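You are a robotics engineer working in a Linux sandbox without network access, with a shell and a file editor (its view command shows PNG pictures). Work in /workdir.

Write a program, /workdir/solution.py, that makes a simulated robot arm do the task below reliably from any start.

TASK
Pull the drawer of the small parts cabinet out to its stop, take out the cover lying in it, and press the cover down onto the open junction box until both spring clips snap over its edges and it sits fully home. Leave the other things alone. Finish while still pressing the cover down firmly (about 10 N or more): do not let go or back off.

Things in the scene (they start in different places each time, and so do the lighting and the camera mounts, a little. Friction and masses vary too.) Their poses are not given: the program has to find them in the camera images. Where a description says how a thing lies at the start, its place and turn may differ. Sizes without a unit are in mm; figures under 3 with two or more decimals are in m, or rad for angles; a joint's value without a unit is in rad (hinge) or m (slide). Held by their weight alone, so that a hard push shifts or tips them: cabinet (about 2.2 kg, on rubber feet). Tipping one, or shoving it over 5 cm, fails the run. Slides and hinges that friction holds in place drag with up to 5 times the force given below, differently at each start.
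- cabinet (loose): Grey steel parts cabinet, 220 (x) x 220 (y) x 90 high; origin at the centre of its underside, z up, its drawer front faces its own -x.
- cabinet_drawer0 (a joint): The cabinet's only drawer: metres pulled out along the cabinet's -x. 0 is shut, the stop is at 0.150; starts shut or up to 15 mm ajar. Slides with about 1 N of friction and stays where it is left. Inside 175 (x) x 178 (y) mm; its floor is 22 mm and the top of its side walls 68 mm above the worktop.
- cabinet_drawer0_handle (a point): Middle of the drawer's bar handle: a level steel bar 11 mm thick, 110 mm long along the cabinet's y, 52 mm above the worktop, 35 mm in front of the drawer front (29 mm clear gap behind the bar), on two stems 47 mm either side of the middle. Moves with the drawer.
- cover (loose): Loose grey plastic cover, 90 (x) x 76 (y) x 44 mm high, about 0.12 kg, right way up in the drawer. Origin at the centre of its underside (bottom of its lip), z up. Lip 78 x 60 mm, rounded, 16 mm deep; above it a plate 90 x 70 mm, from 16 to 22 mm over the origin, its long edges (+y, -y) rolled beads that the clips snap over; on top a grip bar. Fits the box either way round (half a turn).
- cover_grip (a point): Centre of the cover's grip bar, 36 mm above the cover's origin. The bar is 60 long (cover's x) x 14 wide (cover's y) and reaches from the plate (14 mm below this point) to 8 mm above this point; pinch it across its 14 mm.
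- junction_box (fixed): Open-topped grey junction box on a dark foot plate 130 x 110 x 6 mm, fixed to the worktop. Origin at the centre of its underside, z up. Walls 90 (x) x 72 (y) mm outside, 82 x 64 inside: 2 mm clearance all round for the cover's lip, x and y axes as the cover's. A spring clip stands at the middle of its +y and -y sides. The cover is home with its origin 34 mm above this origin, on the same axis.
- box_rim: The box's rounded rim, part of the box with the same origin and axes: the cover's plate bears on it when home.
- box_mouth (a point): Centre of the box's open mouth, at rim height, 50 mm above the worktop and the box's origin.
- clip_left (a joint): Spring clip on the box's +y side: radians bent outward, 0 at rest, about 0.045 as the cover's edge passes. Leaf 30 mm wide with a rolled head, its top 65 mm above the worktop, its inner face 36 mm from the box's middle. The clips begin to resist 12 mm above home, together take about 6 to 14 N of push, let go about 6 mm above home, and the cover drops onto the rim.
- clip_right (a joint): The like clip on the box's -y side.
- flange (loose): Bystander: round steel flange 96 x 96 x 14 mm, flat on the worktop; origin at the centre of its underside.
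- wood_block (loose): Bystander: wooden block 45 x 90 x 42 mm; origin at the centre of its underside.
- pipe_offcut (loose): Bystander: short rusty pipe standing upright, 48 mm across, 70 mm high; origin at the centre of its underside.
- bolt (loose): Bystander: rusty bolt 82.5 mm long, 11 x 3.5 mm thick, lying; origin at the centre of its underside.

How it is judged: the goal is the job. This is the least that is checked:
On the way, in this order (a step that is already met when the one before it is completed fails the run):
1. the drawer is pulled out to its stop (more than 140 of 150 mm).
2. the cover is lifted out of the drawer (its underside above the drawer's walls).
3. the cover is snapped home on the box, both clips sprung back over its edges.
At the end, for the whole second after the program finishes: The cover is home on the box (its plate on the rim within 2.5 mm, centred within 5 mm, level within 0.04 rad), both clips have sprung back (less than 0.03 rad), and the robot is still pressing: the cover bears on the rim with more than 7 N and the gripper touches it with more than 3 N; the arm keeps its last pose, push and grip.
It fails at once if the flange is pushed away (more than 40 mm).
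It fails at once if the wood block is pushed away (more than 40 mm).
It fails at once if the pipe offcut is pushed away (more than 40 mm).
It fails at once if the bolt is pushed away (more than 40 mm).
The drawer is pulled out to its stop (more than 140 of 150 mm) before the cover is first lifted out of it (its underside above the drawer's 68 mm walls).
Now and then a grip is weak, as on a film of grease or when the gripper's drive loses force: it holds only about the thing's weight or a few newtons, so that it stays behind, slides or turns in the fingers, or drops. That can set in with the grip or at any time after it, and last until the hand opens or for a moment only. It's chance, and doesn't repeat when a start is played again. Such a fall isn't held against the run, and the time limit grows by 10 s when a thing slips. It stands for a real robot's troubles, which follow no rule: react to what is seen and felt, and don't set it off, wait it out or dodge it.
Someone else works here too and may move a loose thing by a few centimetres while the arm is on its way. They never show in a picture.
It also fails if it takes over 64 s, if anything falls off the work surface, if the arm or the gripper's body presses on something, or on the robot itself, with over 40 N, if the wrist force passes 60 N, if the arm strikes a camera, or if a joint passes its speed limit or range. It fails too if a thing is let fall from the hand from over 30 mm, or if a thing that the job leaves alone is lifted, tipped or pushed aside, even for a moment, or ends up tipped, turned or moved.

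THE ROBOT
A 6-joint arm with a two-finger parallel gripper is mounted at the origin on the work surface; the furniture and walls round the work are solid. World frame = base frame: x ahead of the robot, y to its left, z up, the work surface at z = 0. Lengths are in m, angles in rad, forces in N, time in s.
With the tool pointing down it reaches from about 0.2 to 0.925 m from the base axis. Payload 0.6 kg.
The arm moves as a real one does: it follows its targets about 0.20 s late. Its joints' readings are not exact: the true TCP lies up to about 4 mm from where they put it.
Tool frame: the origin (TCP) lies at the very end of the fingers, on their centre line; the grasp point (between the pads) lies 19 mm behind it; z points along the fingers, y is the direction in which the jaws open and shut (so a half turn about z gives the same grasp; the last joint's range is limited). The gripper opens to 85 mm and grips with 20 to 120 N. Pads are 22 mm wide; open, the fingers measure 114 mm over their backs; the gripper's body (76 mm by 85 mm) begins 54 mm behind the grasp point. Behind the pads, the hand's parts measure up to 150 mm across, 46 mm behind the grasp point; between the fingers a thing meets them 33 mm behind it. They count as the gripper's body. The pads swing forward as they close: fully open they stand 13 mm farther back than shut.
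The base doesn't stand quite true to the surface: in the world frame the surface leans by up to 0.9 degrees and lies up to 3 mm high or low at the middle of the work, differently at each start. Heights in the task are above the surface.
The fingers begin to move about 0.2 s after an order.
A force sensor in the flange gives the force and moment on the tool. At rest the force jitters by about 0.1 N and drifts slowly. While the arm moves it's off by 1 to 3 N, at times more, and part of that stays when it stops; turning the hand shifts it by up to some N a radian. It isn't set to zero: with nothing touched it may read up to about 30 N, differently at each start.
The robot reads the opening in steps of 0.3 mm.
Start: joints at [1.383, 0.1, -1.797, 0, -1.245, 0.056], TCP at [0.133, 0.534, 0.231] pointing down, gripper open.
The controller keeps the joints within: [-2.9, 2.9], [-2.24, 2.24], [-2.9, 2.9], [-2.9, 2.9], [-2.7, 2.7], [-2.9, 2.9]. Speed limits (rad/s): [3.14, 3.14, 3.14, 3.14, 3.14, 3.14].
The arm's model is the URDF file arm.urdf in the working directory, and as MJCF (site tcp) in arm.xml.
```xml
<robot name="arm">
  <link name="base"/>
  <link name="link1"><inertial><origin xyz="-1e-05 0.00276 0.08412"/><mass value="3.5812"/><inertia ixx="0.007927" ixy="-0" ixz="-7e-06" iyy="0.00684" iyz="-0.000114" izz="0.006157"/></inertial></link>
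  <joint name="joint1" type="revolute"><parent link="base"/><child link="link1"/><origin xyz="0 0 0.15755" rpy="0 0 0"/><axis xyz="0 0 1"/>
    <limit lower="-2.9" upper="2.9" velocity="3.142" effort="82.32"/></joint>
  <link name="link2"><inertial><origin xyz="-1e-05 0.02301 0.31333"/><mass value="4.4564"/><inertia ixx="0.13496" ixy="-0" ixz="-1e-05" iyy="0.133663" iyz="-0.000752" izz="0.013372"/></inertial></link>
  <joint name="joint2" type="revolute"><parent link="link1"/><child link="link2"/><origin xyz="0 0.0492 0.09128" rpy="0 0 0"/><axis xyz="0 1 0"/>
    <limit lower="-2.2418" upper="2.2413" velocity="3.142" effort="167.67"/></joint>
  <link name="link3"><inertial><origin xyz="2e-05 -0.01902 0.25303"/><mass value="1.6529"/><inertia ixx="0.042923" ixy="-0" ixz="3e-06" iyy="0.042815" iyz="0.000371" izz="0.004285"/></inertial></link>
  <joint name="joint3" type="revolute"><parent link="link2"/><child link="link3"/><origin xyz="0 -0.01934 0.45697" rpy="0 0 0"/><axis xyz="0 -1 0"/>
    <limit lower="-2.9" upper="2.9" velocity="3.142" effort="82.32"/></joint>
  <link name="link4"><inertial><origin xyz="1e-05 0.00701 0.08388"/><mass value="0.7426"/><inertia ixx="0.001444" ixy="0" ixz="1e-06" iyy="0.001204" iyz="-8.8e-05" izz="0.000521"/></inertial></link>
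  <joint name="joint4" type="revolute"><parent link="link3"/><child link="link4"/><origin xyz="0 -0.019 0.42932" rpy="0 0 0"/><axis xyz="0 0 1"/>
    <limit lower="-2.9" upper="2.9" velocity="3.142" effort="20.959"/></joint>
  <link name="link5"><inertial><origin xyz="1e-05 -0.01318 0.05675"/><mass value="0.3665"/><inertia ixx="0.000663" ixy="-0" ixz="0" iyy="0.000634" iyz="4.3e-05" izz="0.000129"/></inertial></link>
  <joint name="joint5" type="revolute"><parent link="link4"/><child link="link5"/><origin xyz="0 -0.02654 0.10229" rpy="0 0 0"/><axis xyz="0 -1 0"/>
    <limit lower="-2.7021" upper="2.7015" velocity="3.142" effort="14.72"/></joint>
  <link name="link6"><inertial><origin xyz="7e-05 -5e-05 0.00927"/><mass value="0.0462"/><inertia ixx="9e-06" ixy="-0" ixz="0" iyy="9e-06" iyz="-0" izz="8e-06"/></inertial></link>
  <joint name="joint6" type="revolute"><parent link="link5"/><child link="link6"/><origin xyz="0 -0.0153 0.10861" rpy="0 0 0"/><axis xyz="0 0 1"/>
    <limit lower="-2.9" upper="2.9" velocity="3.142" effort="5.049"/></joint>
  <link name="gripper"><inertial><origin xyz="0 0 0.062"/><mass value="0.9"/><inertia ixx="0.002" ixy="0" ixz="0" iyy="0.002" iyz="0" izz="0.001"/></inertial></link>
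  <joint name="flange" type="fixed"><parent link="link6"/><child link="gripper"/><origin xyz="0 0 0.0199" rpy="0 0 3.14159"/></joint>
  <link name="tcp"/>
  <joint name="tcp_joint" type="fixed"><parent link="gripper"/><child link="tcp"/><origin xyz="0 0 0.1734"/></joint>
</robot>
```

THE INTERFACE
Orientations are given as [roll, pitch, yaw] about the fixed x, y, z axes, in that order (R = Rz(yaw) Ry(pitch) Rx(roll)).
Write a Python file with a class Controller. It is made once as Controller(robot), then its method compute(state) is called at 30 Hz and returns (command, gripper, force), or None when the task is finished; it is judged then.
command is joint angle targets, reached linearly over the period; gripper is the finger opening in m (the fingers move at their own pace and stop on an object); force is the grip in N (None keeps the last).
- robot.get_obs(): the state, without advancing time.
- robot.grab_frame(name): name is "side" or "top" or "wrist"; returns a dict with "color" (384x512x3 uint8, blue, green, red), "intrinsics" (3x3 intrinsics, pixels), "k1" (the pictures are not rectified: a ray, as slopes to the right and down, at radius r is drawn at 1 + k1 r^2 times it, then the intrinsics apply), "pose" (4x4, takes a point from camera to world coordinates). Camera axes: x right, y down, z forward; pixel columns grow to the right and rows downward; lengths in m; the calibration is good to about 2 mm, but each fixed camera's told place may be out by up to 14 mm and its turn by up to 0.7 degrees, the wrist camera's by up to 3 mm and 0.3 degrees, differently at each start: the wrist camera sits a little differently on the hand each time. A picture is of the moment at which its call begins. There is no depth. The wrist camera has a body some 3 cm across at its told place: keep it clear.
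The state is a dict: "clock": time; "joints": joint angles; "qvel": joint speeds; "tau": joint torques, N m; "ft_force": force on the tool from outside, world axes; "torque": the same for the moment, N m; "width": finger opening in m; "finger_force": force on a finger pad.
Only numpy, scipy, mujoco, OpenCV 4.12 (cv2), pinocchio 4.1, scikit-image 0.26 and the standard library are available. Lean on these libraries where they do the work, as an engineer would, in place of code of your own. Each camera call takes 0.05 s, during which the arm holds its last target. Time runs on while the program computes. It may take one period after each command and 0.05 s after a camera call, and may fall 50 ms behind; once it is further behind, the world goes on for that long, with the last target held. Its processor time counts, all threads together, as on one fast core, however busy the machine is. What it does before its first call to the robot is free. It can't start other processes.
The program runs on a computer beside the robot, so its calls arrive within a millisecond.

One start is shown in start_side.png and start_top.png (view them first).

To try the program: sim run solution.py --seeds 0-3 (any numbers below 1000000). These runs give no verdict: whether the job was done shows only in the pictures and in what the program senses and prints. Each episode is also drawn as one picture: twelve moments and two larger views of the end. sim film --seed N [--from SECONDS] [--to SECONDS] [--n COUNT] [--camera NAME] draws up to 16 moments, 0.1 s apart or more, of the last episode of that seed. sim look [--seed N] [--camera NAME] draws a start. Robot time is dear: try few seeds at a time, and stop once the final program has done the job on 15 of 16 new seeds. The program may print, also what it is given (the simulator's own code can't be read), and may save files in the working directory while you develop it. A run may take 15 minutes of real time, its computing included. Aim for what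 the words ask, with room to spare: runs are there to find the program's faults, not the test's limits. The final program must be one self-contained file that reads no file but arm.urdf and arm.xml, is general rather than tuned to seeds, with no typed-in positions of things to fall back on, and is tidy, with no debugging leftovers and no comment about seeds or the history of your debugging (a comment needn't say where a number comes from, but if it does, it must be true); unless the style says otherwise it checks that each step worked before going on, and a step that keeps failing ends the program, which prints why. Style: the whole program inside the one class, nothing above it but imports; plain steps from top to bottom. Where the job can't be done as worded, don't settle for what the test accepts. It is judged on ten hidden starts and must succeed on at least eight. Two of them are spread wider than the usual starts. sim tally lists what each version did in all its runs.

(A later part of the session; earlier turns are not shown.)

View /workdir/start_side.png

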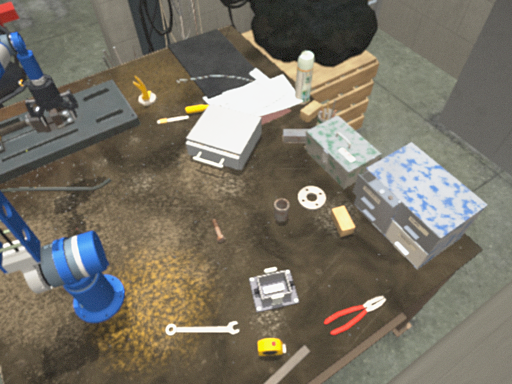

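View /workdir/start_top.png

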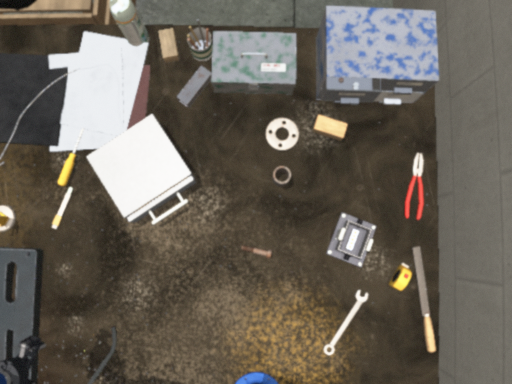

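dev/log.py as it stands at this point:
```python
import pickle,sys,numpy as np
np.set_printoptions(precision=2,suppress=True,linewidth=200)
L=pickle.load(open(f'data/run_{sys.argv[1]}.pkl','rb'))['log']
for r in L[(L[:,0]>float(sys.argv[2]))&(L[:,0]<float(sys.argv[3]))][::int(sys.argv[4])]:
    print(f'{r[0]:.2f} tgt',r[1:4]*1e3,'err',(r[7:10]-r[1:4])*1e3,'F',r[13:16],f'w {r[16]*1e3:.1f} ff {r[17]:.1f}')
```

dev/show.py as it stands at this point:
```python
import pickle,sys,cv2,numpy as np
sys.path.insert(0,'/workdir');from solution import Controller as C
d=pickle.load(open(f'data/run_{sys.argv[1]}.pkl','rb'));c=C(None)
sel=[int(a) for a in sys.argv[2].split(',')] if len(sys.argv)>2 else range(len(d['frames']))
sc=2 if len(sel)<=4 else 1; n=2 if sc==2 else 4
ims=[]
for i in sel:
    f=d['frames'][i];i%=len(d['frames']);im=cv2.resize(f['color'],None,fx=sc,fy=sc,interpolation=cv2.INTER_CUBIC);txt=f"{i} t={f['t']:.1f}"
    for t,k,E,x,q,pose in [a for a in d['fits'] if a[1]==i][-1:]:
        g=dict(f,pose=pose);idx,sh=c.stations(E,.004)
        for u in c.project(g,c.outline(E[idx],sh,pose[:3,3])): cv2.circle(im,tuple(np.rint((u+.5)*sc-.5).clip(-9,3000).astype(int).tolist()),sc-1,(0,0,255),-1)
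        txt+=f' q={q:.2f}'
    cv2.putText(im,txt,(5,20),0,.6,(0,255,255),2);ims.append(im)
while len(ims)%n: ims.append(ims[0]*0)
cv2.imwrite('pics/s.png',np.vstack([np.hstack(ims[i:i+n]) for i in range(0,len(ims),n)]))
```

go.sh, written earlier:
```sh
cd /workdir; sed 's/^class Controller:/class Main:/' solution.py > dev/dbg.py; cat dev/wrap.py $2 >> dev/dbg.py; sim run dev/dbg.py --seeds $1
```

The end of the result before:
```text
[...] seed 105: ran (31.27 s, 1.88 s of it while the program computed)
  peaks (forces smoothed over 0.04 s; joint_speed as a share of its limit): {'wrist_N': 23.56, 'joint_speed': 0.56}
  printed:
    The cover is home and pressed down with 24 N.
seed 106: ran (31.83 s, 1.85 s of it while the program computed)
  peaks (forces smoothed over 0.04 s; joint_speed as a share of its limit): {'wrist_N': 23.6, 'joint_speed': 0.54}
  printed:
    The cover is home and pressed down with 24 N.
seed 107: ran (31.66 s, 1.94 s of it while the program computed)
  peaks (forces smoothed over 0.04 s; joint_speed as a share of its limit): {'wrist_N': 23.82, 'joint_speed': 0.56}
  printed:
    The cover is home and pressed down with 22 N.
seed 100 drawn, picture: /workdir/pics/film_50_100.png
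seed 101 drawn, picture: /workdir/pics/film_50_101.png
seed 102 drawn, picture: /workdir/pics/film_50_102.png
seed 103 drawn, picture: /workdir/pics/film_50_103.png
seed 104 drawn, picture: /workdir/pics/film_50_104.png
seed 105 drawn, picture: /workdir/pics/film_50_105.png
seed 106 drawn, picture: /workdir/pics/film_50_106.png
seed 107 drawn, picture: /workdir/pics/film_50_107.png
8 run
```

```bash
cd /workdir; sh dev/go.sh 101 | tee /tmp/o | cut -c1-150; k=$(grep -o 'key [0-9]*' /tmp/o | cut -d' ' -f2); python3 dev/log.py $k 10 24 5; python3 dev/show.py $k 3,4,5,6
```

View /workdir/pics/s.png

View /workdir/pics/film_50_102.png

```text
seed 101: ran (31.29 s, 1.84 s of it while the program computed)
  peaks (forces smoothed over 0.04 s; joint_speed as a share of its limit): {'wrist_N': 23.61, 'joint_speed': 0.55}
  printed:
      7.1 drawer [0.6082 0.202  0.0015 0.3675 0.0026] q [0.94, 0.91] s [0.67, 0.75, 0.06, 0.79, 0.01, 0.74, 0.7, 0.71]
      8.5 drawer [0.6083 0.2022 0.0014 0.3716 0.0025] q [0.86, 0.84] s [0.58]
     16.9 drawer [0.4694 0.1476 0.0013 0.3723 0.1461] q [0.52, 0.78] s [0.73]
     16.9 cover [ 0.582   0.2074  0.0211  0.5599 -0.0032 -0.0077] q [0.52, 0.78, 0.87] s [0.71]
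     19.0 cover [ 0.5824  0.2072  0.0208  0.5598 -0.0127  0.0188] q [0.91] s [0.71]
     24.0 held [ 0.0004 -0.0006 -0.      0.004  -0.0114  0.    ] q [1.0] s []
     26.4 held [-0.      0.0001 -0.0003  0.0002 -0.0106 -0.0001] q [0.98] s []
    press [ 0.0016 -0.0008 -0.0006] [-5.933   1.918  23.8265]
    The cover is home and pressed down with 24 N.
    key 23623
seed 101 drawn, picture: /workdir/pics/film_51_101.png
1 run
10.02 tgt [604.22 200.53  69.83] err [-1.77 -0.75  9.52] F [-0.53 -0.41  0.31] w 28.1 ff 0.0
10.18 tgt [605.57 201.07  62.71] err [-1.75 -0.71  9.35] F [-0.39 -0.71  0.43] w 28.1 ff 0.0
10.35 tgt [606.81 201.56  56.2 ] err [-1.71 -0.62  8.68] F [-0.24 -0.02  0.3 ] w 28.1 ff 0.0
10.52 tgt [607.87 201.98  50.6 ] err [-1.68 -0.57  7.5 ] F [-0.16 -0.35  0.34] w 28.1 ff 0.0
10.68 tgt [608.71 202.31  46.19] err [-1.65 -0.53  5.88] F [-0.55 -0.3  -0.53] w 28.1 ff 0.0
10.85 tgt [609.28 202.54  43.18] err [-1.32 -0.38  4.16] F [-0.38 -0.38  0.25] w 28.1 ff 0.0
11.02 tgt [609.56 202.65  41.73] err [-0.68 -0.12  2.45] F [-0.34 -0.34 -0.13] w 28.1 ff 0.0
11.18 tgt [609.58 202.66  41.59] err [-0.26  0.05  0.74] F [-0.57 -0.25  0.13] w 28.1 ff 0.0
11.35 tgt [609.58 202.66  41.59] err [-0.08  0.12  0.21] F [-0.94 -0.15  0.26] w 28.1 ff 0.0
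11.52 tgt [609.58 202.66  41.59] err [-0.02  0.14  0.12] F [-0.92 -0.26  0.27] w 28.1 ff 0.0
11.68 tgt [609.58 202.66  41.59] err [0.24 0.24 0.21] F [-2.02 -0.47  1.32] w 9.9 ff 22.4
11.85 tgt [608.96 202.42  41.59] err [0.84 0.48 0.21] F [-1.54 -0.52  0.95] w 9.9 ff 22.3
12.02 tgt [603.78 200.4   41.6 ] err [6.   2.48 0.19] F [-0.17  0.65  1.08] w 9.9 ff 22.3
12.18 tgt [593.43 196.36  41.58] err [12.97  5.23  0.21] F [ 4.05  1.73 -1.27] w 9.9 ff 22.1
12.35 tgt [579.56 190.96  41.58] err [17.04  6.91  0.06] F [ 4.72  3.07 -1.3 ] w 9.9 ff 22.0
12.52 tgt [565.58 185.58  41.49] err [17.75  7.27 -0.03] F [ 3.45  3.86 -2.94] w 9.9 ff 22.0
12.68 tgt [551.61 180.25  41.36] err [17.8   7.31 -0.09] F [ 2.9   4.77 -2.81] w 9.9 ff 21.9
12.85 tgt [537.63 174.95  41.2 ] err [17.76  7.18 -0.14] F [ 3.21  4.47 -2.87] w 9.9 ff 21.9
13.02 tgt [523.65 169.62  40.96] err [17.73  7.08 -0.11] F [ 3.69  4.39 -3.53] w 9.9 ff 21.8
13.18 tgt [509.68 164.26  40.73] err [17.73  7.02 -0.09] F [ 3.89  3.92 -4.05] w 9.9 ff 21.8
13.35 tgt [496.11 159.06  40.52] err [17.33  6.81 -0.09] F [ 3.54  3.65 -3.84] w 9.9 ff 21.8
13.52 tgt [487.07 155.59  40.34] err [12.83  5.03 -0.11] F [ 2.24  2.8  -3.5 ] w 9.9 ff 21.8
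13.68 tgt [481.72 153.56  40.1 ] err [ 7.98  3.13 -0.  ] F [ 2.71  3.93 -4.62] w 9.9 ff 21.8
13.85 tgt [478.55 152.37  39.79] err [5.03 1.77 0.22] F [ 3.25  3.45 -4.15] w 9.9 ff 21.8
14.02 tgt [476.57 151.64  39.54] err [3.4  1.08 0.39] F [ 3.43  3.21 -3.9 ] w 9.9 ff 21.8
14.18 tgt [474.7  150.94  39.36] err [3.02 0.95 0.5 ] F [ 3.64  3.31 -2.95] w 9.9 ff 21.9
14.35 tgt [472.84 150.22  39.28] err [3.   0.97 0.5 ] F [ 3.38  2.59 -1.83] w 9.9 ff 22.0
14.52 tgt [470.98 149.49  39.26] err [3.07 1.02 0.48] F [ 5.31  3.08 -2.37] w 9.9 ff 22.0
14.68 tgt [469.11 148.76  39.01] err [3.77 1.2  0.8 ] F [ 5.89  2.16 -3.62] w 9.9 ff 21.8
14.85 tgt [467.25 148.04  38.84] err [3.95 1.27 0.94] F [ 6.24  2.56 -2.67] w 9.9 ff 21.8
15.02 tgt [470.2  148.92  39.75] err [-0.65 -0.25 -0.02] F [ 6.34  2.42 -2.76] w 9.9 ff 21.9
15.18 tgt [470.2  148.92  39.75] err [-1.2  -0.47 -0.11] F [ 0.06 -0.08  0.28] w 13.5 ff 0.0
15.35 tgt [470.03 148.86  40.63] err [-1.67 -0.65 -1.43] F [-0.64 -0.27  0.12] w 28.1 ff 0.0
15.52 tgt [465.04 146.91  67.03] err [  3.78   1.5  -26.37] F [ 0.11  0.04 -0.93] w 28.1 ff 0.0
15.68 tgt [458.39 144.32 102.27] err [  6.65   2.71 -42.88] F [-0.18 -0.4  -1.07] w 28.1 ff 0.0
15.85 tgt [459.78 144.13 112.37] err [  1.     1.26 -21.35] F [-0.75 -0.38  1.04] w 28.1 ff 0.0
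16.02 tgt [488.26 147.89 136.87] err [-27.66  -3.29 -28.01] F [-1.68 -0.37 -1.89] w 28.1 ff 0.0
16.18 tgt [530.31 153.43 173.05] err [-50.01  -6.4  -42.64] F [-1.06  0.3  -0.24] w 51.1 ff 0.0
16.35 tgt [558.78 157.19 197.56] err [-41.01  -4.76 -34.67] F [-0.75  0.52  0.86] w 75.0 ff 0.0
16.52 tgt [561.62 157.56 200.  ] err [-12.35  -0.78 -10.86] F [0.2  0.13 1.75] w 84.9 ff 0.0
16.68 tgt [561.62 157.56 200.  ] err [-2.34  0.12 -2.3 ] F [-0.35 -0.02  0.73] w 84.9 ff 0.0
16.85 tgt [561.62 157.56 200.  ] err [-1.26 -0.03 -0.66] F [-0.81 -0.38  0.32] w 84.9 ff 0.0
17.44 tgt [561.6  158.73 197.61] err [-0.05 -1.16  2.35] F [-1.24 -0.05  0.79] w 84.9 ff 0.0
17.61 tgt [561.5  163.21 188.41] err [ 0.76 -5.14 10.28] F [-0.84  0.01  0.41] w 84.9 ff 0.0
17.77 tgt [561.35 170.2  174.09] err [ 1.21 -8.8  17.6 ] F [0.33 0.03 1.47] w 84.9 ff 0.0
17.94 tgt [561.17 178.31 157.47] err [  1.28 -10.85  21.62] F [-0.1   0.32  0.34] w 84.9 ff 0.0
18.11 tgt [561.01 185.93 141.84] err [  1.26 -10.87  21.55] F [1.72 1.21 0.36] w 84.9 ff 0.0
18.27 tgt [560.89 191.55 130.31] err [ 1.13 -8.88 17.34] F [1.76 1.65 0.65] w 84.9 ff 0.0
18.44 tgt [560.83 194.07 125.15] err [ 0.91 -5.29  9.82] F [3.69 1.77 0.39] w 84.9 ff 0.0
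18.61 tgt [560.83 194.14 125.  ] err [ 0.73 -1.95  2.85] F [3.59 1.11 0.42] w 84.9 ff 0.0
18.77 tgt [560.83 194.14 125.  ] err [ 0.7  -0.85  0.92] F [4.05 1.19 0.92] w 84.9 ff 0.0
18.94 tgt [560.83 194.14 125.  ] err [ 0.39 -0.39  0.44] F [4.06 1.05 0.74] w 84.9 ff 0.0
19.16 tgt [570.05 199.09 109.04] err [-8.89 -4.91 15.49] F [3.87 0.6  1.35] w 84.9 ff 0.0
19.32 tgt [581.88 205.46  88.53] err [-13.96  -7.52  24.64] F [4.21 1.28 1.35] w 72.7 ff 0.0
19.49 tgt [582.32 205.69  87.78] err [-4.77 -2.55  6.41] F [ 4.37  1.27 -0.24] w 48.7 ff 0.0
19.66 tgt [582.32 205.7   87.38] err [-1.34 -0.7   0.99] F [-0.45  0.16  0.14] w 34.1 ff 0.0
19.82 tgt [582.32 205.75  84.99] err [-0.11 -0.13  3.09] F [-0.11  0.    1.18] w 34.1 ff 0.0
19.99 tgt [582.32 205.85  80.69] err [0.53 0.09 5.71] F [ 0.03 -0.4   0.74] w 34.1 ff 0.0
20.16 tgt [582.33 205.98  74.97] err [0.55 0.04 7.47] F [-0.22 -0.03  1.24] w 34.1 ff 0.0
20.32 tgt [582.33 206.13  68.45] err [ 0.18 -0.14  8.28] F [-0.06 -0.06  0.89] w 34.1 ff 0.0
20.49 tgt [582.34 206.28  61.86] err [ 0.06 -0.19  8.52] F [0.56 0.49 0.58] w 34.1 ff 0.0
20.66 tgt [582.34 206.41  55.92] err [ 0.01 -0.2   7.92] F [-0.12 -0.35  1.04] w 34.1 ff 0.0
20.82 tgt [582.35 206.52  51.3 ] err [-0.01 -0.18  6.49] F [ 0.06 -0.19  0.75] w 34.1 ff 0.0
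20.99 tgt [582.35 206.58  48.5 ] err [-0.02 -0.13  4.35] F [ 0.12 -0.45  0.75] w 34.1 ff 0.0
21.16 tgt [582.35 206.6   47.79] err [-0.02 -0.07  1.77] F [-0.68 -0.09  0.26] w 34.1 ff 0.0
21.32 tgt [582.35 206.6   47.79] err [ 0.01 -0.03  0.43] F [ 0.1  -0.49  0.85] w 34.1 ff 0.0
21.49 tgt [582.35 206.6   46.45] err [0.09 0.01 1.42] F [ 0.19 -0.23 -0.1 ] w 34.1 ff 0.0
21.66 tgt [582.35 206.6   45.12] err [0.06 0.01 1.75] F [ 0.    0.18 -0.2 ] w 34.1 ff 0.0
21.82 tgt [582.35 206.6   43.79] err [ 0.01 -0.02  1.73] F [ 0.13 -0.07 -0.46] w 34.1 ff 0.0
21.99 tgt [582.35 206.6   42.45] err [ 0.01 -0.02  1.73] F [-0.15 -0.18  0.25] w 34.1 ff 0.0
22.16 tgt [582.35 206.6   41.12] err [ 0.01 -0.02  1.74] F [ 0.44 -0.22 -0.16] w 34.1 ff 0.0
22.32 tgt [582.39 206.58  44.06] err [ 0.01 -0.   -1.48] F [-0.25 -0.67  4.29] w 34.1 ff 2.3
22.49 tgt [582.39 206.58  44.06] err [ 0.15  0.3  -0.57] F [-1.88  2.19  4.28] w 20.6 ff 2.6
22.66 tgt [582.39 206.58  44.06] err [ 0.    0.49 -0.17] F [ 0.26 -0.1   3.4 ] w 13.2 ff 43.7
22.82 tgt [582.39 206.58  45.93] err [ 0.    0.48 -2.03] F [ 0.25 -0.18  3.03] w 13.2 ff 43.7
22.99 tgt [582.39 206.58  65.26] err [ -1.09   0.03 -20.3 ] F [ 0.4  -0.31 -2.11] w 13.2 ff 42.9
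23.16 tgt [582.39 206.58  96.77] err [ -1.89  -0.34 -37.83] F [-0.42 -1.18 -3.53] w 13.2 ff 42.9
23.32 tgt [582.39 206.58 125.07] err [ -0.13   0.23 -37.18] F [ 0.27 -0.61 -2.67] w 13.2 ff 42.9
23.49 tgt [582.39 206.58 136.34] err [  0.53   0.4  -19.78] F [ 0.03  0.77 -2.18] w 13.2 ff 42.9
23.66 tgt [582.39 206.58 136.34] err [ 0.57  0.33 -4.26] F [ 0.4   0.12 -1.96] w 13.2 ff 42.9
23.82 tgt [582.39 206.58 136.34] err [-0.2  -0.05 -1.48] F [-0.2  -0.51 -2.15] w 13.2 ff 42.9
23.99 tgt [582.35 206.21 136.34] err [-0.23  0.26 -0.86] F [-0.03 -0.19 -2.5 ] w 13.2 ff 42.9
```

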